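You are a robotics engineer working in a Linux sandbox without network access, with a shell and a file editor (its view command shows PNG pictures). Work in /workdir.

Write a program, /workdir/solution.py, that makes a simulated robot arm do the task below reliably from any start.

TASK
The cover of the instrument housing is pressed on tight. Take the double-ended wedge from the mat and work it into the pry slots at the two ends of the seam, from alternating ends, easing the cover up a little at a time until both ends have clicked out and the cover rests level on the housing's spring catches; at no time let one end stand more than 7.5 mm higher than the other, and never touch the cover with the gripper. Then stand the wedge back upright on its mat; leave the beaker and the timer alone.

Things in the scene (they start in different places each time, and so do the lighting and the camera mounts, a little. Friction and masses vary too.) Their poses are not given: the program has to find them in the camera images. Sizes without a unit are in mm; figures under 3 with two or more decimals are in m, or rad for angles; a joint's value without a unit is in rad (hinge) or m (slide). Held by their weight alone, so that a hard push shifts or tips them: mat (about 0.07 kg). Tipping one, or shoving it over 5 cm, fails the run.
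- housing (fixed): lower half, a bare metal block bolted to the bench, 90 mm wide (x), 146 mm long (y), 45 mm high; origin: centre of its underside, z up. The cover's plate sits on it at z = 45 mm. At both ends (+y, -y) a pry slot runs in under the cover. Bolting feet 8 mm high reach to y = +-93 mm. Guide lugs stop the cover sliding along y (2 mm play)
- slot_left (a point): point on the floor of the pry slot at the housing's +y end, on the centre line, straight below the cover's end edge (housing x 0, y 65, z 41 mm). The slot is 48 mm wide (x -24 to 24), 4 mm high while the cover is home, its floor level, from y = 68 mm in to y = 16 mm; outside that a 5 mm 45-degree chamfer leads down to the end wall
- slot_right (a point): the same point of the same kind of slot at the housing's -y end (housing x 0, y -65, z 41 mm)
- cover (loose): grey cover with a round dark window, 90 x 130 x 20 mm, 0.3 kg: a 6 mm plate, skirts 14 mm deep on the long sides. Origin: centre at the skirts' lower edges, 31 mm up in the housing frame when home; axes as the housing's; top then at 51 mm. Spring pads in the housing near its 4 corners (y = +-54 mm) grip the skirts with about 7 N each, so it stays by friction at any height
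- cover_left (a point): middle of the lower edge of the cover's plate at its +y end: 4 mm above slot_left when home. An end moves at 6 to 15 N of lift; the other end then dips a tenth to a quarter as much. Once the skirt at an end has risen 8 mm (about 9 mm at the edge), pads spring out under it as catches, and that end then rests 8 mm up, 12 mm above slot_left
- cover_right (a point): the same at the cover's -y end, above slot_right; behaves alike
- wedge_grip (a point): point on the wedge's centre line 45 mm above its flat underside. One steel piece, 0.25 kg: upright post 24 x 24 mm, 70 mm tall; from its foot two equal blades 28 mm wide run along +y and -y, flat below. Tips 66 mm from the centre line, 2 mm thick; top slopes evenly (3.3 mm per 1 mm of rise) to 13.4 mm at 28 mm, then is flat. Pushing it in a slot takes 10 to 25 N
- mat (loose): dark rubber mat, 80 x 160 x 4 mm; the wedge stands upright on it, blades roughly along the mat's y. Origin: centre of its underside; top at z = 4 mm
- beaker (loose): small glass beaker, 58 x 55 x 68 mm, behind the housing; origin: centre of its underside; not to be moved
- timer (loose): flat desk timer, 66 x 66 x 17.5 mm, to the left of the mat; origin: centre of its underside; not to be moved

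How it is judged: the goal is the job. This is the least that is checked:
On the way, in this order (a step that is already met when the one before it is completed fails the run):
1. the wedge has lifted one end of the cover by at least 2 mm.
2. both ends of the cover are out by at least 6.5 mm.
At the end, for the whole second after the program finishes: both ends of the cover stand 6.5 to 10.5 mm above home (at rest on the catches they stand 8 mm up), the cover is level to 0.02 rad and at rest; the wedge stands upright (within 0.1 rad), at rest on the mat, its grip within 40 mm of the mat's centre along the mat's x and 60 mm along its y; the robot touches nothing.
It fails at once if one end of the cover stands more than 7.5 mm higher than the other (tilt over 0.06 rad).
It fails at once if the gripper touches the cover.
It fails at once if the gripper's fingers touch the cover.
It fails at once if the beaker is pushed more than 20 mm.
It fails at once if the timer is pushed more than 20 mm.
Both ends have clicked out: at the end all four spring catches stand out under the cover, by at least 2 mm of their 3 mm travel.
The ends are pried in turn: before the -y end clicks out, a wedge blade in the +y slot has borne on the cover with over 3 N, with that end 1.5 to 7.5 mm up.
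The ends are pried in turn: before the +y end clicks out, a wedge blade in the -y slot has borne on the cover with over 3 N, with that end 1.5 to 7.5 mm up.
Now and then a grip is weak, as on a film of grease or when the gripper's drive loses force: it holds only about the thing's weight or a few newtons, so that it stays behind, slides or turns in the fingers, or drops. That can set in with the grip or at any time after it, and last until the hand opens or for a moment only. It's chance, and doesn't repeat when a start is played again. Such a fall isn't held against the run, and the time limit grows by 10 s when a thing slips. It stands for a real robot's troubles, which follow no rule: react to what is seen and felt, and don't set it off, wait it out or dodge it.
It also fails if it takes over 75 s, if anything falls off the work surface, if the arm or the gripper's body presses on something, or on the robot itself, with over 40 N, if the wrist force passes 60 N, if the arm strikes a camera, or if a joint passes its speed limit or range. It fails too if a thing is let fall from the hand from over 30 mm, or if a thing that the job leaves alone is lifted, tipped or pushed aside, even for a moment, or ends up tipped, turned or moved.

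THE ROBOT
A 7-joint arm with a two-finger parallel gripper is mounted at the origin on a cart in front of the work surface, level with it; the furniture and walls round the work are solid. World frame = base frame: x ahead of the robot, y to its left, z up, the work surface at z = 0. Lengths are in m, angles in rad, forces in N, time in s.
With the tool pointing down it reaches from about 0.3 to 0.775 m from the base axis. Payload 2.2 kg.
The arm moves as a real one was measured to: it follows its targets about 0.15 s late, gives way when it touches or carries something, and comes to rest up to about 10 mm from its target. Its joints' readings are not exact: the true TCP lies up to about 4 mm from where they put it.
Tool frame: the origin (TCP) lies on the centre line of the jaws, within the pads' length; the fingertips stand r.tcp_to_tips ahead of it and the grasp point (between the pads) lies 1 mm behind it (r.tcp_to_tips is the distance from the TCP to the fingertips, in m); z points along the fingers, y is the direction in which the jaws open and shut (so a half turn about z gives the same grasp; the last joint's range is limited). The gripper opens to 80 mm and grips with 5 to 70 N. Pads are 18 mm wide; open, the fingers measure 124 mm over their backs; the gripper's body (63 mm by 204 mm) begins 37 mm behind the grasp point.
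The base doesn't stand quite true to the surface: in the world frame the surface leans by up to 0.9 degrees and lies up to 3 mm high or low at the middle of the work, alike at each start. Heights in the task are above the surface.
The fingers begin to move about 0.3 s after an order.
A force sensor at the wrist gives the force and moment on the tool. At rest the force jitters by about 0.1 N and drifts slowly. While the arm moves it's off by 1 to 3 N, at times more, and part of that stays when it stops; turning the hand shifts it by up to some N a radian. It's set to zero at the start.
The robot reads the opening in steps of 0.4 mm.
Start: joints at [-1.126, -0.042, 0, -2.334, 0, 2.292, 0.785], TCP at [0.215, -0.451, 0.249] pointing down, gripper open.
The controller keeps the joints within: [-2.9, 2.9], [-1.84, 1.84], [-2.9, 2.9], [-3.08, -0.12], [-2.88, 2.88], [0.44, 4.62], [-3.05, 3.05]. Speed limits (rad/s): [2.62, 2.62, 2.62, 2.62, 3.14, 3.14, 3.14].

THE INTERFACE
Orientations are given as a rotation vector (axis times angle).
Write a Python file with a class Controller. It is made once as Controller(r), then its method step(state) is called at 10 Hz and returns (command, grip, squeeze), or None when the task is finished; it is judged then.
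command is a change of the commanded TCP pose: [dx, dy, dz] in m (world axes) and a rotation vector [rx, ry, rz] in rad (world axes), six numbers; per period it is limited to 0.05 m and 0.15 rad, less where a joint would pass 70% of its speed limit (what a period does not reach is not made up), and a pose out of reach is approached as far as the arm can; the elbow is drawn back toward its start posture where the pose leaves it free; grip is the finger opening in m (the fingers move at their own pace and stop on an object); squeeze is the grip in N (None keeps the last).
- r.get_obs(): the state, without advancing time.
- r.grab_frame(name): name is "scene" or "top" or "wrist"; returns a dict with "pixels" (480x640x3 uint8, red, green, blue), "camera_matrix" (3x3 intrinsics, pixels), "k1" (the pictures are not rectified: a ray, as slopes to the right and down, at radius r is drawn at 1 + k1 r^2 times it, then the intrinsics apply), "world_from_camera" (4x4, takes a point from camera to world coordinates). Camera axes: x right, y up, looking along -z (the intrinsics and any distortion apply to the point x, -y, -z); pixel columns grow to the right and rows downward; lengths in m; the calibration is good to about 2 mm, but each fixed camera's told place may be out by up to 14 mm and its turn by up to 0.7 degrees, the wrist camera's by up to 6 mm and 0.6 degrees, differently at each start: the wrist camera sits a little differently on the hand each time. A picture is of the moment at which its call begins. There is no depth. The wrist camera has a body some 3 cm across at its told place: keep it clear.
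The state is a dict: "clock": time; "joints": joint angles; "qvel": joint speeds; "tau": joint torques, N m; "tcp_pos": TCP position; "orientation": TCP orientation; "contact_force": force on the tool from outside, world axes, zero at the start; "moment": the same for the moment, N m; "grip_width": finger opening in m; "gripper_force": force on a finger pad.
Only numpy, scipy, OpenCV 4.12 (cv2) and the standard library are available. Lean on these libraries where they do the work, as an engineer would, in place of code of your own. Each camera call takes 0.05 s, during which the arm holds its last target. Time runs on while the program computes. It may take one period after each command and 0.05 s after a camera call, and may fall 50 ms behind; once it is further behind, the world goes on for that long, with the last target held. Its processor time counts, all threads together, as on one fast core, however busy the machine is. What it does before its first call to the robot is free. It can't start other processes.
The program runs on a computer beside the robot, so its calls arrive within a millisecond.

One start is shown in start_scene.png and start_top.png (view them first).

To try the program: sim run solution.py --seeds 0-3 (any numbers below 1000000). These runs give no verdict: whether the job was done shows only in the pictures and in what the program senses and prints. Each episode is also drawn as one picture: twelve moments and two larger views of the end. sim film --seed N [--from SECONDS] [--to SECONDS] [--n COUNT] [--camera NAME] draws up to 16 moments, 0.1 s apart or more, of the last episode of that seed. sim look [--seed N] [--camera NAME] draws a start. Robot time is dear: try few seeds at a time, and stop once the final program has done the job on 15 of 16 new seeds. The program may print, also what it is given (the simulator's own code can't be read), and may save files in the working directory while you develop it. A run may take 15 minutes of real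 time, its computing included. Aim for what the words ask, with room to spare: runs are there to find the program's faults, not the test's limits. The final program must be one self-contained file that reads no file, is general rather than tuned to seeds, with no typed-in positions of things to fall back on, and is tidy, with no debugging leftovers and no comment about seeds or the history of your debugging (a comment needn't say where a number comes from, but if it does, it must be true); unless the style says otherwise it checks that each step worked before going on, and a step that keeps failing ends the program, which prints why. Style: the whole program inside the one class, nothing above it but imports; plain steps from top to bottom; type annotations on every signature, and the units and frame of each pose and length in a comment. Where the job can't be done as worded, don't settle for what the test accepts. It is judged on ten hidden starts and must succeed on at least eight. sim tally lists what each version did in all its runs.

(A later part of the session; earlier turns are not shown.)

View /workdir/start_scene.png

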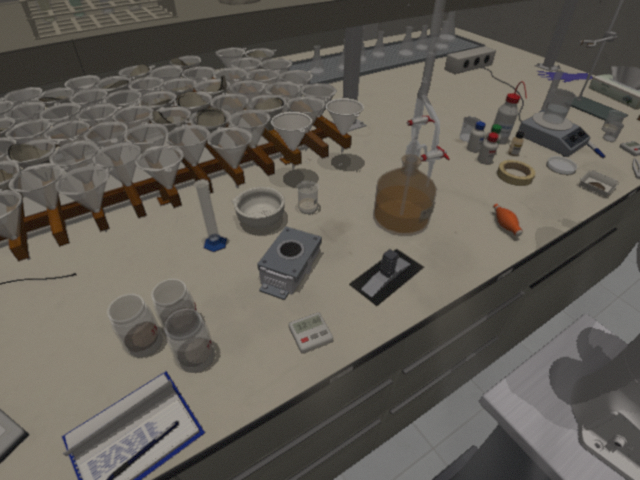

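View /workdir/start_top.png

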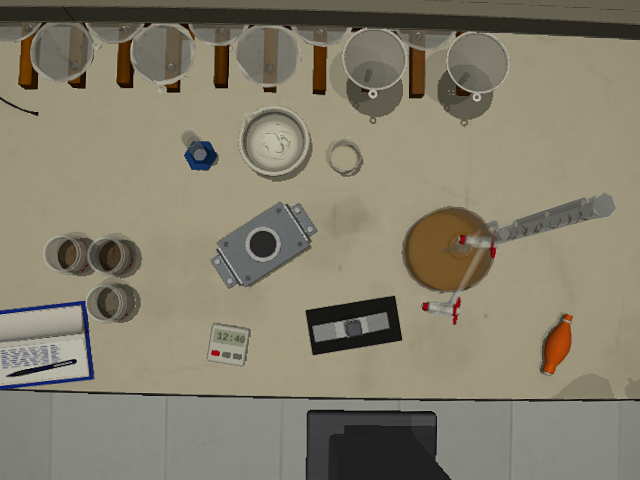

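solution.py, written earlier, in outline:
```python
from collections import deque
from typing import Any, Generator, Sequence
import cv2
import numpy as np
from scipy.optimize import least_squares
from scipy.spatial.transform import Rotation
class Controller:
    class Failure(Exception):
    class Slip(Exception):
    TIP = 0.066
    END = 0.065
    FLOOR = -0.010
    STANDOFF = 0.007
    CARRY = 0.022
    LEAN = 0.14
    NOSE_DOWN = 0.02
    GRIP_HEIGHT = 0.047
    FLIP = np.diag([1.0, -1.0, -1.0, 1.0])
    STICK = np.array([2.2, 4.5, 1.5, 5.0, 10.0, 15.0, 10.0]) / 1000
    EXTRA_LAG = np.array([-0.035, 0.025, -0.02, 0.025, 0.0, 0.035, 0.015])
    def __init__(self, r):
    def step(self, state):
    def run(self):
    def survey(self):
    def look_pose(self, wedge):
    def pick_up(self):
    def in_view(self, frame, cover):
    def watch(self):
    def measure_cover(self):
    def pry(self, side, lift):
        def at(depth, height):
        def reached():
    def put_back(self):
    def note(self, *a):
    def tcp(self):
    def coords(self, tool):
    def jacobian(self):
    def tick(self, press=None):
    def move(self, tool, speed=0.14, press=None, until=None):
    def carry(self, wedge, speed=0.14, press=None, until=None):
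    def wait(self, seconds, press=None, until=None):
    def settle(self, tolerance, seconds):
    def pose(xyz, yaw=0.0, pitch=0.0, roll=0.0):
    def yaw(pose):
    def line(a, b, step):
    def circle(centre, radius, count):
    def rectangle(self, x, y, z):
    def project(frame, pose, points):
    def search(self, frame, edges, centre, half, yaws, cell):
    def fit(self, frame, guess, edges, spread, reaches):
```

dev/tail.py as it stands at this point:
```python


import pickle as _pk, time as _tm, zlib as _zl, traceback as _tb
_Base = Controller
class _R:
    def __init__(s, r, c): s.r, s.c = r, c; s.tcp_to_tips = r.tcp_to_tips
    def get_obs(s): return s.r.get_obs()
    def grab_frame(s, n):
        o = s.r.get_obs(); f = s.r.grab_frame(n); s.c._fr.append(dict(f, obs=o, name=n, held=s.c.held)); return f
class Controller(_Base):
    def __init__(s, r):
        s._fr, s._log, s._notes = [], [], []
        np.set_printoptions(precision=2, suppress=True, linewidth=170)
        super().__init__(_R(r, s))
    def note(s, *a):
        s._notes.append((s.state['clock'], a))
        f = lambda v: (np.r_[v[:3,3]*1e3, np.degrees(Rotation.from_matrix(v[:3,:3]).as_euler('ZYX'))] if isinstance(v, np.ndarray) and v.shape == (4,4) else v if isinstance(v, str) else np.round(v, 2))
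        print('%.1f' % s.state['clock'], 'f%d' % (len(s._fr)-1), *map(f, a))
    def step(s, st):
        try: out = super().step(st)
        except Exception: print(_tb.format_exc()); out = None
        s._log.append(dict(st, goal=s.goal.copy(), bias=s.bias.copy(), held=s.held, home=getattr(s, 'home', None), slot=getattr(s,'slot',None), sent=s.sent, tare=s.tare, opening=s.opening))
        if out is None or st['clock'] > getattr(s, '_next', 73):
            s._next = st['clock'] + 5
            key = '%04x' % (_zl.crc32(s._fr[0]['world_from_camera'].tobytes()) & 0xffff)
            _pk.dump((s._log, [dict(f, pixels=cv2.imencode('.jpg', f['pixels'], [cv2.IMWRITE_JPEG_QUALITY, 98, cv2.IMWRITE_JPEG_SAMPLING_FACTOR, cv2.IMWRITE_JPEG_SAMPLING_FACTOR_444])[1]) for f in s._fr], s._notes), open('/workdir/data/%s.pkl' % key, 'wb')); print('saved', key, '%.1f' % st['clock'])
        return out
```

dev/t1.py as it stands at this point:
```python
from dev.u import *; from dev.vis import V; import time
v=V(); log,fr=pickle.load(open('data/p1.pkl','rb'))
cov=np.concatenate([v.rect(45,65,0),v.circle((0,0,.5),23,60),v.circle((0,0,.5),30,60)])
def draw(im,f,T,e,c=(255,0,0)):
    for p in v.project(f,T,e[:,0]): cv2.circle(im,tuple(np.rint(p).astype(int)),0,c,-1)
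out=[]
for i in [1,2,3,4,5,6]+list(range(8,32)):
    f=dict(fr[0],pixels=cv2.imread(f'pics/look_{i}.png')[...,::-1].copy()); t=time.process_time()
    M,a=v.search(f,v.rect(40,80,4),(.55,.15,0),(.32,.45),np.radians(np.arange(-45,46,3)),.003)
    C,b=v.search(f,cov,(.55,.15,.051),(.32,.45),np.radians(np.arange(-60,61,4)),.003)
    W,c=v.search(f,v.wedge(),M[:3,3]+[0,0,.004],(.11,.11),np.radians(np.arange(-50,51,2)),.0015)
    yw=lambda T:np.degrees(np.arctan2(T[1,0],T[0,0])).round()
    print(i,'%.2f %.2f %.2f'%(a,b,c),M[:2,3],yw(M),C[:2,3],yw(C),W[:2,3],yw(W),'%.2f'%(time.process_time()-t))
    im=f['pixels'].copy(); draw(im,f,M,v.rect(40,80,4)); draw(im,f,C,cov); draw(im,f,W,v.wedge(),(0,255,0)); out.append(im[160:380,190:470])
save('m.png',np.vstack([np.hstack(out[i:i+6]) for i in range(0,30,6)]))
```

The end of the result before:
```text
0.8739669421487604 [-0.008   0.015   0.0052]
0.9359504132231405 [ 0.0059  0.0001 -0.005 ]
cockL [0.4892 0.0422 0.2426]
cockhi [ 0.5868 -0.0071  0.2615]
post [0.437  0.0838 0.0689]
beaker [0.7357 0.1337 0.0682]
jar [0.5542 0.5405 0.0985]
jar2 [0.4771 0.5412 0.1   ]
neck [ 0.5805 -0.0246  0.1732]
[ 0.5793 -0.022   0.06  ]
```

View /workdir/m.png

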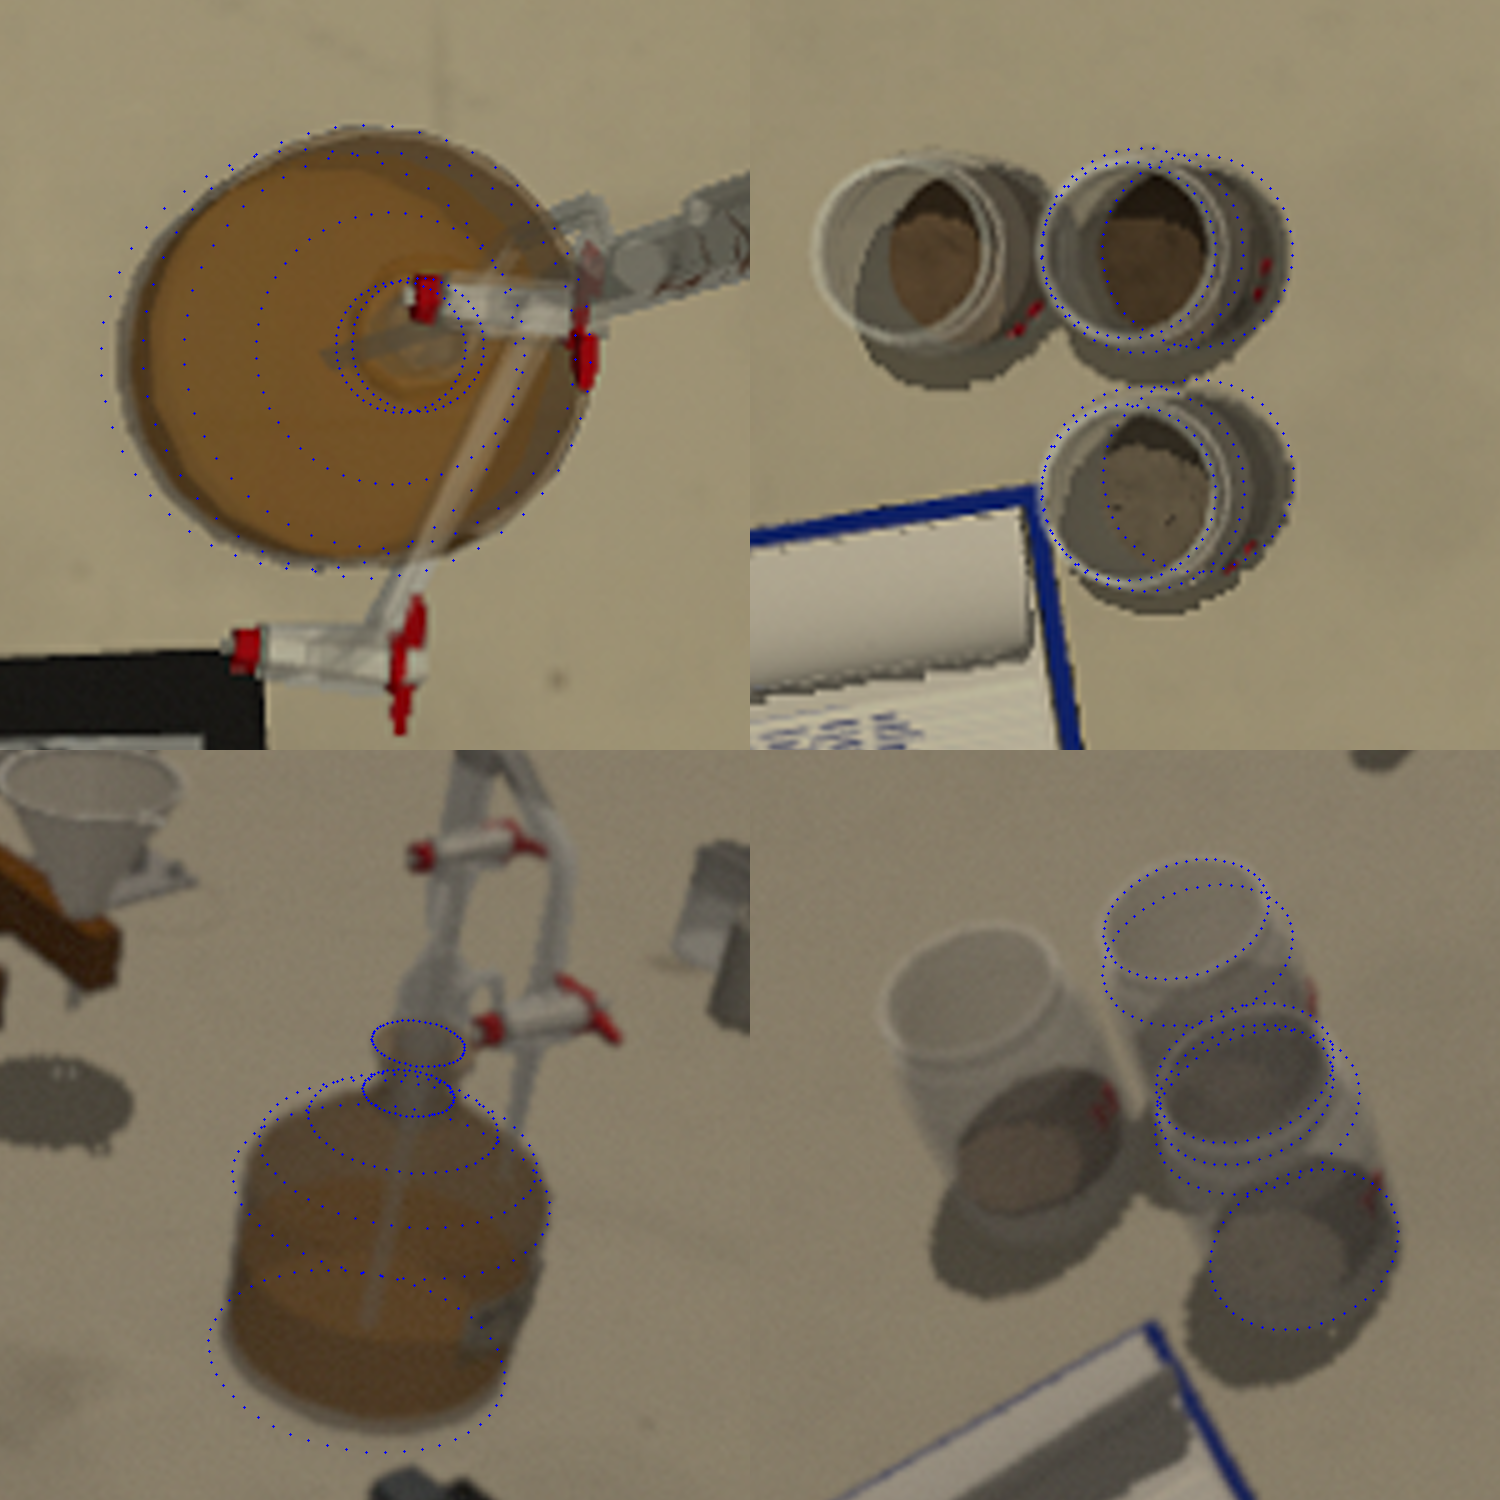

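```bash
cd /workdir; cp solution.py dev/v1.py; cat > solution.py <<'E'
from collections import deque
from typing import Any, Callable, Iterator, Optional, Sequence

import cv2
import numpy as np
from scipy.optimize import least_squares
from scipy.spatial.transform import Rotation


class Controller:
    """Eases the cover up with the wedge from alternating ends, then stands the wedge on its mat.

    Lengths are in m, angles in rad, forces in N and times in s unless a comment says otherwise.
    A pose is a 4x4 matrix, in the world frame unless a comment says otherwise. The things' frames:
      wedge: origin at the centre of its underside, blades along y;
      mat:   origin at the centre of its top;
      cover: origin at the centre of its top, the ends ("sides" +1 and -1) along y;
      slot:  the housing's axes, origin on the slot's floor below the cover's end edge.
    The steps are generators that yield one command a period. A slipping wedge raises
    InterruptedError, which is recovered from; RuntimeError ends the program.
    """

    TIP = 0.066  # m, wedge frame: centre line to tip
    GRIP_HEIGHT = 0.050  # m, wedge frame: height of the TCP on the post
    END = 0.065  # m, cover frame: centre to end edge
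    FLOOR = -0.010  # m, frame of the cover at home: height of the slots' floor
    CARRY = 0.022  # m, frame of the cover at home: height of the wedge in passing
    STANDOFF = 0.007  # m, slot frame: gap from tip to cover while going up or down
    CAUGHT = 0.008  # m above home: an end at rest on its catches
    HALF_LIFT = 0.0067  # m above home: the most an end is lifted short of clicking out
    FULL_LIFT = 0.0104  # m above home: an end on the flat of the blade
    LEAN = 0.14  # rad: the hand leans back, which keeps the wrist from the burette by the mat
    STEEP = 0.07  # rad nose down outside a slot: lifts the hand's outer end over the glassware
    SHALLOW = 0.017  # rad nose down inside a slot: keeps the tip on the floor
    DOWN = np.diag([1.0, -1.0, -1.0, 1.0])  # pose of a tool pointing down, in an upright frame
    STICK = np.array([2.2, 4.5, 1.5, 5.0, 10.0, 15.0, 10.0]) / 1000  # rad each joint loses to friction
    EXTRA_LAG = np.array([-35, 25, -20, 25, 0, 35, 15]) / 1000  # s each joint lags beyond the mean

    def __init__(self, r: Any) -> None:
        cv2.setNumThreads(1)
        self.r = r

        # Edges the cameras see, given in mm in each thing's own frame.
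        self.mat_edges = self.rectangle(40, 80, -0.5)
        self.cover_marks = np.concatenate(  # window, its ring, screw heads
            [self.circle((0, 0, 1.2), 22.9, 60), self.circle((0, 0, 1), 29.6, 40)]
            + [self.circle((x, y, 0.1), 4, 20) for x in (34, -34) for y in (53, -53)])
        self.cover_edges = np.concatenate([self.rectangle(45, 65, -1), self.cover_marks])
        across = [edge for s in (1, -1) for edge in (self.line((-13, 66 * s, 2), (13, 66 * s, 2), 1.5),
                                                     self.line((-8, 28 * s, 13.4), (12, 28 * s, 13.4), 2.5))]
        self.wedge_edges = np.concatenate(  # from above
            across + [self.line((x, 65 * s, 2.3), (x, 28 * s, 13.4), 2) for s in (1, -1) for x in (14, -14)])
        self.held_edges = np.concatenate(  # as the wrist camera sees it between the fingers
            across + [self.line((14, -64, 0), (14, 64, 0), 3), self.line((14, -27, 13.4), (14, 27, 13.4), 3)]
            + [self.line((-14, 65 * s, 2.3), (-14, 40 * s, 9.8), 1.5) for s in (1, -1)]
            + [self.line((14, 46 * s, 8), (14, 28 * s, 13.4), 3) for s in (1, -1)])

        # The arm. Vectors of six are world x, y, z (m) and yaw, pitch, roll (rad) of the tool.
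        self.state = r.get_obs()
        self.goal = self.coords(self.tcp())  # where the tool should be
        self.sent = self.goal  # where it has been commanded to
        self.trail = deque([np.r_[self.state["clock"], self.goal]], maxlen=8)  # recent times and goals
        self.bias = np.zeros(6)  # integrated error
        self.free_bias = np.zeros(6)  # the same before the wedge met the housing
        self.steady_error = np.zeros(6)
        self.opening = 0.08  # m between the fingers
        self.tare = np.zeros(3)  # N, world axes: force reading before a contact

        # The things.
        self.mat = self.wedge = self.cover = self.slot = np.eye(4)  # poses as last known
        self.home: Optional[np.ndarray] = None  # pose of the cover before prying
        self.held = np.eye(4)  # pose of the wedge in the tool frame
        self.heights = {1: 0.0, -1: 0.0}  # m above home of the cover's ends
        self.fully_lifted: set[int] = set()
        self.side = 1
        self.holding = self.watching = self.in_slot = False
        self.next_look = 0.0
        self.doubts = 0
        self.steps = self.run()

    def step(self, state: dict) -> Optional[tuple[np.ndarray, float, float]]:
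        self.state = state
        try:
            return next(self.steps), self.opening, 70.0
        except StopIteration:
            print("Done: the cover rests on its catches and the wedge stands on its mat.")
        except RuntimeError as why:
            print(f"Stopped: {why}.")
        return None

    # ------------------------------------------------------------------ the job

    def run(self) -> Iterator[np.ndarray]:
        self.survey()
        # Swing in on the robot's side of the burette (m, world frame).
        yield from self.move(self.pose((-0.03, 0, 0.08)) @ self.look_pose(), speed=0.3)
        from_top = self.wedge
        yield from self.find_wedge()
        top_error = self.pose(self.wedge[:3, 3] - from_top[:3, 3])  # shift from top to wrist camera
        self.mat, self.cover = top_error @ self.mat, top_error @ self.cover

        for _ in range(5):
            try:
                if self.hemmed_in():
                    yield from self.fetch_crosswise()
                else:
                    yield from self.pick_up()
                    yield from self.ease_cover_up()
                    yield from self.put_back()
            except InterruptedError as why:
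                print(f"At {self.state['clock']:.1f} s {why}; taking a new grip.")
                yield from self.lay_down()
            yield from self.find_wedge()
            if not self.ends_to_pry() and self.on_mat():
                return
        raise RuntimeError("the wedge could not be held and set down properly in five grips")

    def survey(self) -> None:
        """Finds the mat, the cover and the wedge in the top camera."""
        frame = self.r.grab_frame("top")
        flat = (0.004, 0.004, 0, 0, 0, 0.05)
        middle, half = (0.53, 0.2), (0.3, 0.42)  # m, world x and y: the bench within the arm's reach
        guesses = [self.pose((*middle, 0.004), yaw) for yaw in np.arange(-0.7, 0.71, 0.07)]
        self.mat, mat_match = self.fit(
            frame, self.mat_edges, self.search(frame, self.mat_edges, guesses, half, 0.004), flat, (3, 2))
        guesses = [self.pose((*middle, 0.051), yaw) for yaw in np.arange(-0.9, 0.91, 0.1)]
        self.cover, cover_match = self.fit(
            frame, self.cover_edges, self.search(frame, self.cover_edges, guesses, half, 0.004), flat, (3, 2))
        guesses = [self.mat @ self.pose((0, 0, 0), yaw) for yaw in np.arange(-0.5, 0.51, 0.05)]
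        self.wedge, wedge_match = self.fit(
            frame, self.wedge_edges, self.search(frame, self.wedge_edges, guesses, (0.11, 0.11), 0.002), flat, (2,))
        for name, match in (("mat", mat_match), ("cover", cover_match), ("wedge", wedge_match)):
            if match < 0.5:
                raise RuntimeError(f"the top camera does not show the {name}")

    def find_wedge(self) -> Iterator[np.ndarray]:
        """Looks for the wedge from above: first standing where expected, then fallen or leaning."""
        yield from self.move(self.look_pose())
        yield from self.wait(0.2)
        frame = self.r.grab_frame("wrist")
        guesses = [self.wedge @ self.pose((0, 0, 0), yaw) for yaw in (0, -0.05, 0.05)]
        seen, match = self.fit(frame, self.wedge_edges, self.search(frame, self.wedge_edges, guesses, (0.11, 0.11), 0.0015),
                               (0.004, 0.004, 0.004, 0.002, 0, 0.03), (6, 3, 2))
        if match < 0.75:
            # Height above the bench (m) and slant: on the cover, or one tip on the bench.
            rests = [(self.cover[2, 3] - self.mat[2, 3] + 0.004, 0.0)]
            rests += [(self.TIP * abs(np.sin(slant)), slant) for slant in np.arange(-0.6, 0.61, 0.15)]
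            guesses = [self.pose((*self.wedge[:2, 3], self.mat[2, 3] - 0.004 + height), self.yaw(self.wedge) + yaw, roll=slant)
                       for height, slant in rests[::-1] for yaw in np.arange(-0.5, 0.51, 0.1)]
            found = self.search(frame, self.wedge_edges, guesses, (0.14, 0.14), 0.002, keep=6)
            fallen = self.fit(frame, self.wedge_edges, found, (0.004, 0.004, 0.004, 0.06, 0, 0.05), (8, 4, 2))
            if fallen[1] > match + 0.05:
                seen, match = fallen
        if match < 0.55:
            raise RuntimeError("the wedge is not to be seen standing on its blades")
        self.wedge = seen

    def pick_up(self) -> Iterator[np.ndarray]:
        """Grips the post with the jaws along the blades, so that a finger pushes it into the slots."""
        yield from self.grasp(self.wedge @ self.pose((0, 0, self.GRIP_HEIGHT), pitch=-self.LEAN) @ self.DOWN)
        yield from self.carry(self.pose((0, 0, 0.015)) @ self.wedge, speed=0.05)
        # The jaws have centred the wedge, by up to the camera's error along its y (m).
        seen, match, moved = self.wedge_in_hand([(0, y, 0) for y in (0, -0.003, 0.003, -0.006, 0.006)], (4, 3, 2), 0.002)
        if match < 0.55 or abs(moved[2]) > 0.004:
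            raise InterruptedError("the wedge did not come up with the hand")
        self.held, self.watching, self.doubts = seen, True, 0
        yield from self.carry(self.above(self.wedge))

    def ease_cover_up(self) -> Iterator[np.ndarray]:
        """Pries the lower end, again and again, until both ends rest on their catches."""
        for _ in range(8):
            if self.ends_to_pry():
                yield from self.measure_cover()
            if not self.ends_to_pry():
                return
            self.side = min(self.ends_to_pry(), key=self.heights.get)
            near, far = self.heights[self.side], self.heights[-self.side]  # m above home
            # The far end dips by about a fifth of the near end's rise.
            if self.FULL_LIFT - far + 0.2 * (self.FULL_LIFT - near) < 0.006:
                yield from self.pry(self.FULL_LIFT)
            else:
                yield from self.pry(min(self.HALF_LIFT, (0.005 + far + 0.2 * near) / 1.2))
        raise RuntimeError("the cover is not on its catches after eight strokes")

    def measure_cover(self) -> Iterator[np.ndarray]:
        """Measures the heights of the cover's ends, always from the same spot above it."""
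        base = self.cover if self.home is None else self.home
        yield from self.carry(base @ self.pose((-0.03, 0, self.CARRY)))  # m, cover frame: uncovers the window
        for _ in range(3):
            yield from self.wait(0.2)
            frame = self.r.grab_frame("wrist")
            if self.home is None:
                guesses = self.search(frame, self.cover_marks, [self.cover], (0.08, 0.08), 0.0015)
            else:
                guesses = [self.cover, self.cover_at(self.heights)]
            seen, match = self.fit(frame, self.unhidden(frame, guesses[0]), guesses,
                                   (0.002, 0.002, 0.004, 0.03, 0, 0.02), (10, 5, 3, 2))
            if match > 0.7:
                break
        else:
            raise RuntimeError("the wrist camera does not show the cover")
        self.cover = seen
        if self.home is None:
            self.home = seen
        self.heights = {side: (np.linalg.inv(self.home) @ seen @ (0, side * self.END, 0, 1))[2] for side in (1, -1)}
        print(f"At {self.state['clock']:.1f} s the +y end is {1e3 * self.heights[1]:.1f} mm up, "
              f"the -y end {1e3 * self.heights[-1]:.1f} mm.")

    def pry(self, lift: float) -> Iterator[np.ndarray]:
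        """One stroke at the chosen end, to raise it to lift (m above home)."""
        side = self.side
        self.slot = self.home @ self.pose((0, side * self.END, self.FLOOR))
        yield from self.carry(self.slot_pose(-self.STANDOFF, self.CARRY - self.FLOOR, self.STEEP))

        # Seen from here, the cover shows by how much arm and camera are out at this end.
        yield from self.wait(0.2)
        frame = self.r.grab_frame("wrist")
        seen, match = self.fit(frame, self.unhidden(frame, self.cover), [self.cover],
                               (0.002, 0.002, 0.002, 0.002, 0, 0.002), (6, 3, 2))
        if match > 0.7:
            self.slot = self.pose(((seen - self.cover) @ (0, side * self.END, 0, 1))[:3]) @ self.slot

        # A tip that is pushed up the chamfer sticks and then jumps, so it comes in high,
        # meets the cover's edge and is pressed down onto the floor.
        yield from self.carry(self.slot_pose(-self.STANDOFF, 0.0035, self.STEEP), speed=0.05)
        yield from self.wait(0.2)
        self.tare, self.free_bias, self.in_slot = self.state["contact_force"], self.bias.copy(), True
        yield from self.carry(self.slot_pose(0.001, 0.003, self.STEEP), speed=0.025)
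        yield from self.carry(self.slot_pose(0.002, -0.002, self.STEEP), speed=0.015, press=3.0)

        # The tip has 2 mm of room, the blade rises 0.3 mm a mm, and the cover backs away a little.
        depth = min((lift + 0.002) / (0.3 + self.SHALLOW) + 0.0015, 0.040)  # m past the cover's edge

        def ended() -> bool:
            push = side * self.slot[:3, 1] @ (self.state["contact_force"] - self.tare)  # N
            return self.depth() > depth or push > (10 if self.depth() < 0.003 else 38)

        far = self.heights[-side]  # m above home
        dip = 0 if -side in self.fully_lifted else 0.2 * (lift - self.heights[side])  # m
        self.cover = self.cover_at({side: min(lift, self.CAUGHT), -side: max(far - dip, 0)})
        yield from self.carry(self.slot_pose(depth + 0.001, -0.003, self.SHALLOW), speed=0.02, press=3.0, until=ended)
        yield from self.wait(3.5, press=3.0, until=ended)
        if self.depth() < depth - 0.002:
            print(f"The wedge stuck {1e3 * self.depth():.0f} mm into the slot.")
        elif lift == self.FULL_LIFT:
            self.fully_lifted.add(side)
        yield from self.withdraw()
        yield from self.carry(self.slot_pose(-self.STANDOFF, self.CARRY - self.FLOOR, self.STEEP), speed=0.08)

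    def withdraw(self) -> Iterator[np.ndarray]:
        """Takes the push off at once, then draws the blade out from under the cover."""
        def clear() -> bool:
            return self.depth() < -0.004 or self.empty()

        self.bias = self.free_bias.copy()
        yield from self.carry(self.slot_pose(-self.STANDOFF, 0.001, self.STEEP), speed=0.045, until=self.empty)
        yield from self.wait(2.5, until=clear)
        if not clear():
            raise RuntimeError("the wedge is jammed in the slot")
        self.in_slot = False

    def put_back(self) -> Iterator[np.ndarray]:
        spot = self.mat @ self.pose((0, 0.008, 0))  # m, mat frame: a little away from the burette
        yield from self.carry(self.above(spot))
        yield from self.set_down(spot, 0.008)

    def grasp(self, tool: np.ndarray) -> Iterator[np.ndarray]:
        """Closes the fingers on the post at the given tool pose."""
        def arrived() -> bool:
            return np.linalg.norm(tool[:3, 3] - self.state["tcp_pos"]) < 0.0025

        def gripped() -> bool:
            return self.state["gripper_force"] > 60

        self.opening = 0.06
        yield from self.move(tool, speed=0.07)
        yield from self.wait(0.2)
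        yield from self.wait(1.0, until=arrived)
        if np.linalg.norm(tool[:3, 3] - self.state["tcp_pos"]) > 0.008:
            raise RuntimeError("the hand cannot get to the wedge")
        self.opening = 0.0
        yield from self.wait(1.5, until=gripped)
        self.held, self.holding = np.linalg.inv(self.tcp()) @ self.wedge, True

    def set_down(self, spot: np.ndarray, gap: float) -> Iterator[np.ndarray]:
        """Stands the wedge at the pose spot, feeling its way for the last gap (m), and lets go."""
        def landed() -> bool:
            return self.state["contact_force"][2] - self.tare[2] > 3.5 or self.empty()

        yield from self.carry(spot @ self.pose((0, 0, gap)), speed=0.08, until=self.empty)
        self.holding = self.watching = False
        yield from self.wait(0.2)
        self.tare = self.state["contact_force"]
        yield from self.carry(spot @ self.pose((0, 0, -0.01)), speed=0.011, until=landed)
        self.wedge = spot.copy()
        self.wedge[:2, 3] = (self.tcp() @ self.held)[:2, 3]
        self.opening = 0.08
        yield from self.wait(0.7, press=2.0)

    # ------------------------------------------------------------------ weak grips

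    def watch_grip(self) -> None:
        """Feels the grip in every period, and looks at the wedge twice a second outside the slots."""
        if self.state["gripper_force"] < 40 or abs(self.state["grip_width"] - 0.024) > 0.0025:
            raise InterruptedError("the grip gave way")
        if self.watching and not self.in_slot and self.state["clock"] >= self.next_look:
            _, match, moved = self.wedge_in_hand([(0, 0, 0), (0, 0, -0.004)], (3, 2), 0.0005)
            self.doubts = self.doubts + 1 if match < 0.45 or np.linalg.norm(moved) > 0.0025 else 0
            self.next_look = self.state["clock"] + (0 if self.doubts else 0.45)
            if self.doubts == 2:
                raise InterruptedError("the wedge slid in the fingers")

    def lay_down(self) -> Iterator[np.ndarray]:
        """Gets a slipping wedge onto the nearest level support: the cover, or what lies below."""
        self.holding = self.watching = False
        if self.in_slot:
            yield from self.withdraw()
        seen, match, _ = self.wedge_in_hand([(0, 0, -z) for z in np.arange(0, 0.031, 0.006)], (5, 3, 2), 0.001)
        if match > 0.6:
            self.held = seen
        gap = 0.008 if match > 0.6 else 0.025  # m it may hang lower than is known
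        wedge = self.tcp() @ self.held
        if self.by_housing(wedge):
            x, y = (np.linalg.inv(self.cover) @ wedge)[:2, 3]  # m, cover frame
            spot = self.cover @ self.pose((np.clip(x, -0.015, 0.015), np.clip(y, -0.025, 0.025), 0))
            wedge[2, 3] = spot[2, 3] + gap + 0.012
            yield from self.carry(wedge, until=self.empty)
            yield from self.carry(spot @ self.pose((0, 0, gap + 0.006)), speed=0.2, until=self.empty)
        else:
            spot = self.pose((*wedge[:2, 3], self.mat[2, 3]), self.yaw(wedge))
        yield from self.set_down(spot, gap)

    def fetch_crosswise(self) -> Iterator[np.ndarray]:
        """Moves a fallen wedge onto the cover, gripping it across the blades, where the hand is slim."""
        grip = self.pose((self.wedge @ (0, 0, self.GRIP_HEIGHT, 1))[:3], self.yaw(self.wedge) + np.pi / 2) @ self.DOWN
        local = (np.linalg.inv(self.cover) @ grip)[:3, 3]  # m, cover frame
        if abs(local[0]) < 0.1 and abs(local[1]) < self.END + 0.02 and local[2] < 0.025:
            raise RuntimeError("the wedge cannot be gripped without touching the cover")
        turned = grip.copy()
        turned[:3, 3] = self.state["tcp_pos"]
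        yield from self.move(turned)
        yield from self.move(self.pose((0, 0, 0.045)) @ grip)
        yield from self.grasp(grip)

        self.side = 1 if local[1] > 0 else -1
        x, y, z, _ = np.linalg.inv(self.cover) @ self.wedge @ (0, -self.side * self.TIP, 0, 1)  # inner tip, m, cover frame
        if abs(x) < 0.045 and abs(y) < self.END + 0.004 and z < 0:  # it is still under the cover
            self.free_bias, self.in_slot = self.bias.copy(), True
            yield from self.carry(self.slot_pose(self.depth(), 0.001, 0), speed=0.05)
            yield from self.withdraw()
        wedge = self.tcp() @ self.held
        yield from self.carry(self.pose((*wedge[:2, 3], self.cover[2, 3] + 0.018), self.yaw(wedge)), speed=0.1)
        yield from self.carry(self.cover @ self.pose((0, 0, 0.016)))
        yield from self.set_down(self.cover, 0.008)
        yield from self.move(self.pose((0, 0, 0.05)) @ self.tcp())

    # ------------------------------------------------------------------ where things are

    def ends_to_pry(self) -> list[int]:
        """The ends that are not known to have been lifted clear and to have sunk back onto the catches."""
        out = [side for side in (1, -1) if side not in self.fully_lifted]
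        return out or [side for side in (1, -1) if abs(self.heights[side] - self.CAUGHT) > 0.0008]

    def on_mat(self) -> bool:
        local = np.linalg.inv(self.mat) @ self.wedge  # pose in the mat frame
        return bool((abs(local[:3, 3]) < (0.025, 0.025, 0.008)).all() and local[2, 2] > np.cos(0.06))

    def by_housing(self, wedge: np.ndarray) -> bool:
        """Whether a wedge at this pose reaches over the housing or its feet."""
        points = np.linalg.inv(self.cover) @ wedge @ np.array([(0, y, 0, 1) for y in (-self.TIP, 0, self.TIP)]).T
        return bool(((abs(points[0]) < 0.07) & (abs(points[1]) < 0.11)).any())  # m, cover frame

    def hemmed_in(self) -> bool:
        """Whether the wedge leans on something or stands low at an end of the housing, among the glassware."""
        x, y = (np.linalg.inv(self.cover) @ self.wedge)[:2, 3]  # m, cover frame
        return bool(self.wedge[2, 2] < np.cos(0.12) or (abs(x) < 0.075 and 0.08 < abs(y) < 0.22))

    def empty(self) -> bool:
        return not 0.018 < self.state["grip_width"] < 0.06

    def look_pose(self) -> np.ndarray:
        """Tool pose that puts the wrist camera over the wedge, with the fingers above and behind its post."""
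        centre = np.linalg.inv(self.cover) @ self.wedge[:, 3]  # m, cover frame
        if abs(centre[0]) < 0.075:
            centre[1] = np.clip(centre[1], -0.09, 0.09)  # stays clear of the glassware beyond the ends
        return self.pose((self.cover @ centre)[:3], self.yaw(self.wedge)) @ self.pose((-0.055, 0, 0.1)) @ self.DOWN

    def above(self, wedge: np.ndarray) -> np.ndarray:
        """Wedge pose at passing height over the given one; over the mat it keeps the camera from the burette."""
        aside = 0.04 if np.linalg.norm(wedge[:3, 3] - self.mat[:3, 3]) < 0.05 else 0.0  # m, world y
        base = self.cover if self.home is None else self.home
        return self.pose((wedge[0, 3], wedge[1, 3] + aside, base[2, 3] + self.CARRY), self.yaw(wedge))

    def cover_at(self, heights: dict[int, float]) -> np.ndarray:
        """Pose of the cover with its ends at these heights (m above home)."""
        return self.home @ self.pose((0, 0, (heights[1] + heights[-1]) / 2), roll=(heights[1] - heights[-1]) / (2 * self.END))

    def slot_pose(self, depth: float, height: float, nose_down: float) -> np.ndarray:
        """Wedge pose with its tip depth past the cover's edge and height above the floor (m, slot frame)."""
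        tip = self.slot @ self.pose((0, -self.side * depth, height), roll=self.side * nose_down)
        return tip @ self.pose((0, self.side * self.TIP, 0))

    def depth(self) -> float:
        """How far the tip is past the cover's edge (m, slot frame)."""
        return -self.side * (np.linalg.inv(self.slot) @ self.tcp() @ self.held @ (0, -self.side * self.TIP, 0, 1))[1]

    # ------------------------------------------------------------------ moving

    def carry(self, wedge: np.ndarray, speed: float = 0.14, press: Optional[float] = None,
              until: Optional[Callable[[], bool]] = None) -> Iterator[np.ndarray]:
        """Moves the held wedge to a pose; see move."""
        yield from self.move(wedge @ np.linalg.inv(self.held), speed, press, until)

    def move(self, tool: np.ndarray, speed: float = 0.14, press: Optional[float] = None,
             until: Optional[Callable[[], bool]] = None) -> Iterator[np.ndarray]:
        """Moves the tool straight to a pose at a mean speed (m/s), stopping early once until holds."""
        start = self.goal
        change = self.coords(tool) - start
        duration = max(0.25 + np.linalg.norm(change[:3]) / speed, np.linalg.norm(change[3:]) / 0.75)
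        share = 0.0
        while share < 0.97 and not (until and until()):
            share += np.clip(self.state["clock"] - self.trail[-1][0], 0.1, 0.15) / duration
            self.goal = start + change * (share * share * (3 - 2 * share) if share < 0.97 else 1)
            yield from self.tick(press)

    def wait(self, seconds: float, press: Optional[float] = None,
             until: Optional[Callable[[], bool]] = None) -> Iterator[np.ndarray]:
        for _ in range(round(10 * seconds)):
            if until and until():
                return
            yield from self.tick(press)

    def tick(self, press: Optional[float]) -> Iterator[np.ndarray]:
        """One period of servoing to the goal; if press (N) is given, the tool bears down no harder than that."""
        now, trail = self.state["clock"], np.array(self.trail)
        due = np.array([np.interp(now - 0.25, trail[:, 0], column) for column in trail[:, 1:].T])  # the arm runs late
        velocity = (self.goal - trail[-1, 1:]) / max(now - trail[-1, 0], 0.1)
        self.trail.append(np.r_[now, self.goal])

        error = due - self.coords(self.tcp())
        if press is not None:
            error[2] = max(error[2], 0.0004 * (self.state["contact_force"][2] - self.tare[2] - press))  # m per N
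        limit = np.repeat((0.004, 0.02), 3)  # m, rad
        error = np.clip(error, -limit, limit)
        self.bias += (0.15 if press is None else 0.3) * error
        self.steady_error += 0.25 * (error - self.steady_error)

        # Lead each joint by its friction and its own lag.
        jacobian = self.jacobian()
        inverse = np.linalg.pinv(jacobian, 0.02)
        lead = self.STICK * np.tanh(inverse @ (velocity + 2 * self.steady_error) / 0.015) + self.EXTRA_LAG * (inverse @ velocity)
        change = self.goal + self.bias + jacobian @ lead - self.sent
        change /= max(1, np.linalg.norm(change[:3]) / 0.045, np.linalg.norm(change[3:]) / 0.13)  # m, rad a period
        turn = Rotation.from_euler("ZYX", (self.sent + change)[3:]) * Rotation.from_euler("ZYX", self.sent[3:]).inv()
        self.sent = self.sent + change
        yield np.r_[change[:3], turn.as_rotvec()]
        if self.holding:
            self.watch_grip()

    def jacobian(self) -> np.ndarray:
        """Rates of the tool's six coordinates per joint rate, for a tool that points about straight down."""
        # Link lengths and offsets (m) and twists (quarter turns), each in the frame of the joint before.
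        links = zip((0, 0, 0, 0.0825, -0.0825, 0, 0.088), (0.333, 0, 0.316, 0, 0.384, 0, 0), (0, -1, 1, 1, -1, 1, 1))
        to_euler = self.pose((0, 0, 0), self.goal[3])[:3, 2::-1].T
        joint, columns = np.eye(4), []
        for (length, offset, twist), angle in zip(links, self.state["joints"]):
            joint = joint @ self.pose((length, 0, 0), roll=twist * np.pi / 2) @ self.pose((0, 0, offset), angle)
            columns.append(np.r_[np.cross(joint[:3, 2], self.state["tcp_pos"] - joint[:3, 3]), to_euler @ joint[:3, 2]])
        return np.array(columns).T

    def tcp(self) -> np.ndarray:
        """Pose of the tool as the arm reports it."""
        tool = self.pose(self.state["tcp_pos"])
        tool[:3, :3] = Rotation.from_rotvec(self.state["orientation"]).as_matrix()
        return tool

    def coords(self, tool: np.ndarray) -> np.ndarray:
        """World position (m), and yaw, pitch and roll from pointing down (rad), of a tool pose."""
        return np.r_[tool[:3, 3], Rotation.from_matrix((tool @ self.DOWN)[:3, :3]).as_euler("ZYX")]

    @staticmethod
    def pose(position: Sequence[float], yaw: float = 0.0, pitch: float = 0.0, roll: float = 0.0) -> np.ndarray:
        """Pose from a position (m) and turns about z, y and x (rad), in whichever frame it is applied."""
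        matrix = np.eye(4)
        matrix[:3, :3], matrix[:3, 3] = Rotation.from_euler("ZYX", (yaw, pitch, roll)).as_matrix(), position
        return matrix

    @staticmethod
    def yaw(pose: np.ndarray) -> float:
        return float(np.arctan2(-pose[0, 1], pose[1, 1]))

    # ------------------------------------------------------------------ seeing

    def wedge_in_hand(self, shifts: Sequence[Sequence[float]], reaches: Sequence[int],
                      sideways: float) -> tuple[np.ndarray, float, np.ndarray]:
        """Looks for the held wedge at shifts from where it should be, give or take sideways (m, wedge frame).

        Returns its pose in the tool frame, the match, and how far it has moved (m, wedge frame).
        """
        self.state = self.r.get_obs()
        frame, expected = self.r.grab_frame("wrist"), self.tcp() @ self.held
        seen, match = self.fit(frame, self.held_edges, [expected @ self.pose(shift) for shift in shifts],
                               (0.002, sideways, 0.002, sideways, 0, 5 * sideways), reaches)
        held = np.linalg.inv(self.tcp()) @ seen
        self.state = self.r.get_obs()
        return held, match, (np.linalg.inv(expected) @ seen)[:3, 3]

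    def unhidden(self, frame: dict, cover: np.ndarray) -> np.ndarray:
        """The marks of a cover at this pose that the held wedge and the fingers do not hide."""
        # Corners of wedge and fingers, mm, wedge frame.
        corners = np.array([(x, y * s, z) for x, y, z in ((16, 68, 0), (-16, 68, 0), (-14, 30, 70)) for s in (1, -1)])
        hull = cv2.convexHull(self.project(frame, self.tcp() @ self.held, corners / 1000).astype(np.float32))
        pixels = self.project(frame, cover, self.cover_marks[:, 0])
        return self.cover_marks[[cv2.pointPolygonTest(hull, tuple(pixel), False) < 0 for pixel in pixels]]

    def search(self, frame: dict, edges: np.ndarray, guesses: Sequence[np.ndarray], half: Sequence[float],
               cell: float, keep: int = 1) -> list[np.ndarray]:
        """Slides each guessed pose over a level window and returns the poses whose edges fit best.

        The window reaches half (m, world x and y) round the first guess, in squares of cell (m).
        """
        eye = frame["world_from_camera"][:3, 3]
        centre = guesses[0][:3, 3] + (0, 0, edges[..., 2].mean())  # m, world frame
        plane = np.dstack(np.meshgrid(np.arange(-half[0], half[0], cell), np.arange(-half[1], half[1], cell), 0.0))
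        pixels = self.project(frame, self.pose(centre), plane).astype(np.float32)
        grey = cv2.cvtColor(frame["pixels"], cv2.COLOR_RGB2GRAY)
        grey = np.log(cv2.remap(grey, pixels, None, cv2.INTER_LINEAR, borderMode=cv2.BORDER_REPLICATE) + np.float32(15))
        gx, gy = cv2.Sobel(grey, -1, 1, 0), cv2.Sobel(grey, -1, 0, 1)
        # Doubled gradient angles: an edge counts the same in any light, whichever side is darker.
        field = np.dstack([gx * gx - gy * gy, 2 * gx * gy]) / (gx * gx + gy * gy + 0.09)[..., None]
        field = cv2.GaussianBlur(field, (0, 0), 0.7)

        scores, poses = [], []
        for guess in guesses:
            rays = edges @ guess[:3, :3].T + guess[:3, 3] - eye
            scale = (centre[2] - eye[2]) / rays[..., 2:]
            flat = (eye + rays * scale - centre)[..., :2]  # m, world axes: the edges as seen on the window
            along = flat[:, 1] - flat[:, 0]
            angle = 2 * np.arctan2(along[:, 1], along[:, 0])
            cells = np.rint(flat[:, 0] / cell).astype(int)
            low = cells.min(0)
            template = np.zeros((*(cells.max(0) - low + 1)[::-1], 2), np.float32)
            np.add.at(template, tuple((cells - low).T[::-1]), -np.c_[np.cos(angle), np.sin(angle)] / len(angle))
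            _, score, _, place = cv2.minMaxLoc(cv2.matchTemplate(field, template, cv2.TM_CCORR))
            scores.append(score)
            poses.append(self.pose(np.r_[((place - low) * cell - half) / scale.mean(), 0]) @ guess)
        return [poses[i] for i in np.argsort(scores)[::-1][:keep]]

    def fit(self, frame: dict, edges: np.ndarray, guesses: Sequence[np.ndarray], spread: Sequence[float],
            reaches: Sequence[int]) -> tuple[np.ndarray, float]:
        """Draws each guessed pose onto the picture's edges; returns the best and its share of matched points.

        spread is how far a guess may be out along (m) and about (rad) its own axes;
        reaches says how far (pixels) edges are sought in each round.
        """
        def moved(guess: np.ndarray, x: np.ndarray) -> np.ndarray:
            change = np.eye(4)
            change[:3, 3], change[:3, :3] = x[:3] * spread[:3], cv2.Rodrigues(x[3:] * spread[3:])[0]
            return guess @ change

        def residuals(x: np.ndarray, a: np.ndarray, b: np.ndarray) -> np.ndarray:
            return a @ x - b

        image = cv2.GaussianBlur(frame["pixels"].astype(np.float32), (0, 0), 0.7)
        best, best_match = guesses[0], 0.0
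        for guess in guesses:
            x = np.zeros(6)
            for reach in reaches:
                pixels = self.project(frame, moved(guess, x), edges)
                point = pixels[:, 0]
                normal, miss, found = self.nearest_edges(image, pixels, reach)
                visible = ((point > 5) & (point < (634, 455))).all(1)  # the hand fills the lowest rows
                found &= visible
                nudged = np.array([self.project(frame, moved(guess, x + 1e-3 * axis), edges[:, 0]) for axis in np.eye(6)])
                slopes = 1e3 * ((nudged - point) * normal).sum(2).T
                a = np.vstack([slopes[found] * 4 / reach, np.eye(6)])
                b = np.r_[(miss + slopes @ x)[found] * 4 / reach, np.zeros(6)]
                solved = least_squares(residuals, x, loss="cauchy", max_nfev=10, ftol=1e-3, args=(a, b)).x
                miss, x = miss - slopes @ (solved - x), solved
            match = (found & (abs(miss) < 1)).sum() / max(visible.sum(), 30)
            if match > best_match:
                best, best_match = moved(guess, x), float(match)
        return best, best_match

    @staticmethod
    def nearest_edges(image: np.ndarray, pixels: np.ndarray, reach: int) -> tuple[np.ndarray, np.ndarray, np.ndarray]:
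        """For each drawn edge point: its normal, the way along it to a picture edge (pixels), and if there is one."""
        along = pixels[:, 1] - pixels[:, 0]
        along /= np.linalg.norm(along, axis=1, keepdims=True)
        normal = along[:, ::-1] * (1, -1)
        offsets = np.arange(-reach - 1, reach + 1.1, 0.5)
        across = pixels[:, :1] + offsets[:, None] * normal[:, None]
        profile = np.mean([cv2.remap(image, (across + shift * along[:, None]).astype(np.float32), None, cv2.INTER_LINEAR)
                           for shift in (-1.5, 0, 1.5)], axis=0)
        contrast = np.linalg.norm(profile[:, 2:] - profile[:, :-2], axis=2) / (profile.mean((1, 2))[:, None] + 15)
        left, middle, right, offsets = contrast[:, :-2], contrast[:, 1:-1], contrast[:, 2:], offsets[2:-2]
        peak = (middle >= left) & (middle > right) & (middle > 0.03)
        summit = offsets + 0.25 * (left - right) / np.minimum(left - 2 * middle + right, -1e-6)
        chosen = np.arange(len(peak)), (peak * np.sqrt(middle) * np.exp(-0.5 * (offsets / reach) ** 2)).argmax(1)
        return normal, summit[chosen], peak[chosen]

    @staticmethod
    def project(frame: dict, pose: np.ndarray, points: np.ndarray) -> np.ndarray:
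        """Pixels of points (m, in the frame of pose)."""
        view = np.linalg.inv(frame["world_from_camera"]) @ pose
        local = points @ view[:3, :3].T + view[:3, 3]  # m, camera frame
        slope = local[..., :2] * (1, -1) / -local[..., 2:]
        slope *= 1 + frame["k1"] * (slope ** 2).sum(-1, keepdims=True)
        return slope * frame["camera_matrix"].diagonal()[:2] + frame["camera_matrix"][:2, 2]

    # Edges are arrays of pairs: a point and one just beyond it. They are given in mm and kept in m.

    @staticmethod
    def line(start: Sequence[float], end: Sequence[float], spacing: float) -> np.ndarray:
        way = np.subtract(end, start)
        points = np.linspace(start, end, 2 * int(np.linalg.norm(way) / spacing) + 1)[1::2]
        return np.stack([points, points + 0.001 * way], 1) / 1000

    @staticmethod
    def circle(centre: Sequence[float], radius: float, count: int) -> np.ndarray:
        angle = np.linspace(0, 2 * np.pi, count, endpoint=False)[:, None] + (0, 0.01)
        return (radius * np.stack([np.cos(angle), np.sin(angle), 0 * angle], -1) + centre) / 1000

    def rectangle(self, half_x: float, half_y: float, z: float) -> np.ndarray:
        corners = [(half_x, half_y, z), (-half_x, half_y, z), (-half_x, -half_y, z), (half_x, -half_y, z)]
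        return np.concatenate([self.line(corners[i - 1], corners[i], 3) for i in range(4)])
E
cat > dev/tail.py <<'E'


import pickle as _pk, zlib as _zl, traceback as _tb, sys as _sys
_Base = Controller
class _R:
    def __init__(s, r, c): s.r, s.c = r, c
    def get_obs(s): return s.r.get_obs()
    def grab_frame(s, n):
        o = s.r.get_obs(); f = s.r.grab_frame(n); s.c._fr.append(dict(f, obs=o, name=n, held=s.c.held, who=_sys._getframe(1).f_code.co_name)); return f
class Controller(_Base):
    def __init__(s, r):
        s._fr, s._log, s._notes = [], [], []
        np.set_printoptions(precision=1, suppress=True, linewidth=170)
        super().__init__(_R(r, s))
    def fit(s, frame, edges, guesses, *a):
        T, q = super().fit(frame, edges, guesses, *a)
        who = _sys._getframe(1).f_code.co_name; up = _sys._getframe(2).f_code.co_name
        d = np.linalg.inv(guesses[0]) @ T
        s._notes.append((s.state['clock'], len(s._fr) - 1, who, up, q, T, d))
        if who in ('find_wedge',) or (who == 'wedge_in_hand' and (up != 'watch_grip' or q < .55 or np.linalg.norm(d[:3,3]) > .0018)) or (who != 'wedge_in_hand' and q < .8):
            print('   %.1f f%d %s/%s q=%.2f' % (s.state['clock'], len(s._fr) - 1, up, who, q), T[:3,3]*1e3, np.degrees(Rotation.from_matrix(T[:3,:3]).as_euler('ZYX')), 'd', d[:3,3]*1e3)
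        return T, q
    def step(s, st):
        try: out = super().step(st)
        except Exception: print(_tb.format_exc()); out = None
        s._log.append(dict(st, goal=s.goal.copy(), bias=s.bias.copy(), held=s.held, home=s.home, slot=s.slot if s.home is not None and s.slot[0,3] else None, tare=s.tare, opening=s.opening, in_slot=s.in_slot, cover=s.cover))
        if out is None:
            key = '%04x' % (_zl.crc32(s._fr[0]['world_from_camera'].tobytes()) & 0xffff)
            _pk.dump((s._log, [dict(f, pixels=cv2.imencode('.jpg', f['pixels'], [cv2.IMWRITE_JPEG_QUALITY, 98, cv2.IMWRITE_JPEG_SAMPLING_FACTOR, cv2.IMWRITE_JPEG_SAMPLING_FACTOR_444])[1]) for f in s._fr], s._notes), open('/workdir/data/%s.pkl' % key, 'wb')); print('saved', key, '%.1f' % st['clock'])
        return out
E
cat > dev/t9.py <<'E'
from dev.u import *; from solution import Controller as C
import time
np.set_printoptions(precision=1)
class r:
    def get_obs(): return r.f['obs']
    def grab_frame(n): return r.f
for k in ['f8eb','3dc5','7749','194f','b74e','3764']:
    log,fr,n=load(k); r.f=fr[0]; c=C(r); t=time.process_time(); c.survey(); t=time.process_time()-t
    r.f=fr[1]; c.move=c.wait=lambda *a:iter(()); list(c.find_wedge())
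    eul=lambda T:R.from_matrix(T[:3,:3]).as_euler('ZYX',degrees=True)
    tg=[x[0] for x in n if x[1][0]=='held0'][0]; l=min(log,key=lambda l:abs(l['clock']-tg)); c.held=np.linalg.inv(tool(l))@c.wedge
    r.f=fr[2]; t1=time.process_time(); h,q,m=c.wedge_in_hand([(0,y,0) for y in (0,-.003,.003,-.006,.006)],(4,3,2),.002); t1=time.process_time()-t1; c.held=h
    print(k,'%.2f %.2f'%(t,t1),c.wedge[:3,3]*1e3,eul(c.wedge),'held',round(q,2),m*1e3,eul(h))
    o=[]; t=time.process_time()
    for f in fr[3:]:
        r.f=f; _,q,m=c.wedge_in_hand([(0,0,0),(0,0,-.004)],(3,2),.0005); o.append((round(q*100),round(np.linalg.norm(m)*1e3,1)))
    print('  %.3f'%((time.process_time()-t)/len(o)),' '.join('%d/%.1f'%x for x in o))
log,fr,n=load('3dc5'); r.f=fr[0]; c=C(r); F=c.fit; Q=[]
def fit(*a): T,q=F(*a); Q.append(q); return T,q
c.fit=fit
for i in [1,2,3,4,5,6]+list(range(8,32)):
    r.f=dict(fr[0],pixels=cv2.imread(f'pics/look_{i}.png')[...,::-1].copy()); c.survey()
np.set_printoptions(precision=2); print(np.reshape(Q,(-1,3)).min(0))
E
python3 -m dev.t9
```

```text
f8eb 0.87 0.07 [432.5 120.1   6.3] [-7.7 -0.  -0.3] held 0.84 [ 0.1 -0.1 -1. ] [  0.3  -8.  179.7]
  0.024 76/0.4 89/0.5 84/0.3 70/1.0 74/0.3 87/0.3 85/0.2 58/0.5 72/0.3 88/0.5 85/0.3 58/2.7 71/0.3 85/0.3 78/0.5 51/0.4 76/0.3
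3dc5 0.95 0.07 [436.7  84.7   7.5] [-0. -0.  0.] held 0.88 [ 0.2  2.9 -0.5] [   0.    -7.8 -179.8]
  0.024 83/0.2 84/0.2 66/0.5 81/0.2 90/0.3 61/0.2 81/0.3 84/0.2 56/0.2 84/0.3 89/0.3 59/2.3 81/0.2 31/1.8
7749 0.83 0.07 [439.6  88.9   8.3] [ 2.9  0.  -0.5] held 0.89 [ 0.3 -1.   0.4] [ -0.2  -7.9 179.7]
  0.024 88/0.0 90/0.3 86/3.3 82/3.4 63/3.3 68/3.4 69/3.5 75/3.4 78/3.5 80/2.2 79/3.5 78/3.4 76/4.1 80/3.5 80/3.4 76/3.4 63/3.5 61/3.3 67/3.3 74/3.4 74/3.4 69/3.4 69/3.5 65/3.5 71/3.5 63/3.3 64/3.4 65/3.4 61/3.5 78/3.4 81/3.5 80/3.5 79/3.5 79/3.5 79/2.5 84/3.5 77/3.5 72/3.4 60/3.1 58/3.4 68/3.3 72/3.4 74/3.5 72/3.4 69/3.5 64/3.6 71/3.5 64/3.5 64/3.4 65/3.4 62/3.5 82/3.4 87/3.3 87/3.4 85/3.2 87/3.0 87/3.0
194f 0.85 0.08 [457.4 109.    8.3] [12.8  0.  -0. ] held 0.84 [-0.4 -0.3 -0.2] [  0.4  -7.9 179.9]
  0.022 83/0.1 84/0.3 85/0.3 88/0.5 87/0.5 87/0.5 89/0.5 87/0.5 88/0.5 87/0.7 87/0.6 86/0.5 87/0.4 88/0.5 87/0.5 87/0.5 88/0.5 89/0.5 87/0.5 89/0.5 86/0.5 87/0.6 86/0.5 88/0.4 88/0.5 89/0.4 89/0.4 88/0.5 88/0.5 90/0.5 89/0.5 87/0.4 88/0.5 87/0.4 88/0.4 88/0.4 85/0.5 87/0.4 87/0.5 87/0.5 90/0.5 90/0.5 85/0.6 87/0.5 90/0.5 87/0.4 86/0.5 88/0.5 88/0.5 89/0.5 89/0.5 88/0.5 85/0.3 81/0.4 83/0.2 83/0.0 86/0.0
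b74e 0.86 0.08 [429.1 103.5   5.1] [-4.9 -0.   0. ] held 0.89 [ 0.6 -1.3 -0.8] [ -0.3  -7.9 179.9]
  0.021 89/0.0 89/0.3 89/0.3 86/0.4 83/0.4 83/0.4 81/0.4 81/0.4 85/0.6 83/0.5 75/0.4 87/0.4 88/0.4 83/0.4 85/0.4 83/0.4 82/0.4 86/0.4 78/0.4 76/0.3 76/0.4 78/1.5 82/0.3 79/0.3 84/0.3 83/0.4 82/0.4 81/0.4 83/0.4 81/0.4 81/0.4 79/0.4 83/0.7 85/0.4 84/0.3 81/0.4 77/0.4 81/0.4 79/0.4 87/0.4 76/0.3 81/0.3 82/0.4 81/0.4 82/0.3 81/0.3 83/0.3 83/0.3 79/0.4 81/0.4 90/0.5 87/0.4 84/0.5 84/0.3 88/0.0 88/0.0 88/0.3
3764 0.84 0.07 [437.6 100.8  11.2] [-9.1  0.  -0. ] held 0.86 [-0.1 -1.2  0.2] [   0.3   -8.  -179.9]
  0.022 89/0.0 77/0.3 71/0.3 85/0.3 87/0.4 87/0.4 88/0.4 88/0.3 90/0.2 89/0.3 88/0.3 89/0.5 87/0.3 90/0.3 88/0.2 85/0.3 90/0.3 90/0.3 88/0.3 85/0.3 86/0.3 86/0.3 85/0.3 85/0.3 85/0.3 90/0.3 87/0.3 86/0.4 85/0.4 83/0.3 90/0.2 89/0.2 89/0.3 85/1.2 91/0.3 90/0.3 88/0.3 89/0.3 88/0.3 87/0.3 88/0.3 87/0.3 87/0.4 85/0.3 85/0.3 83/0.4 86/0.3 89/0.3 90/0.3 86/0.3 86/0.3 80/0.3 74/0.2 74/0.4 78/0.3 88/0.0 89/0.0 88/0.1
[0.5  0.72 0.81]
```

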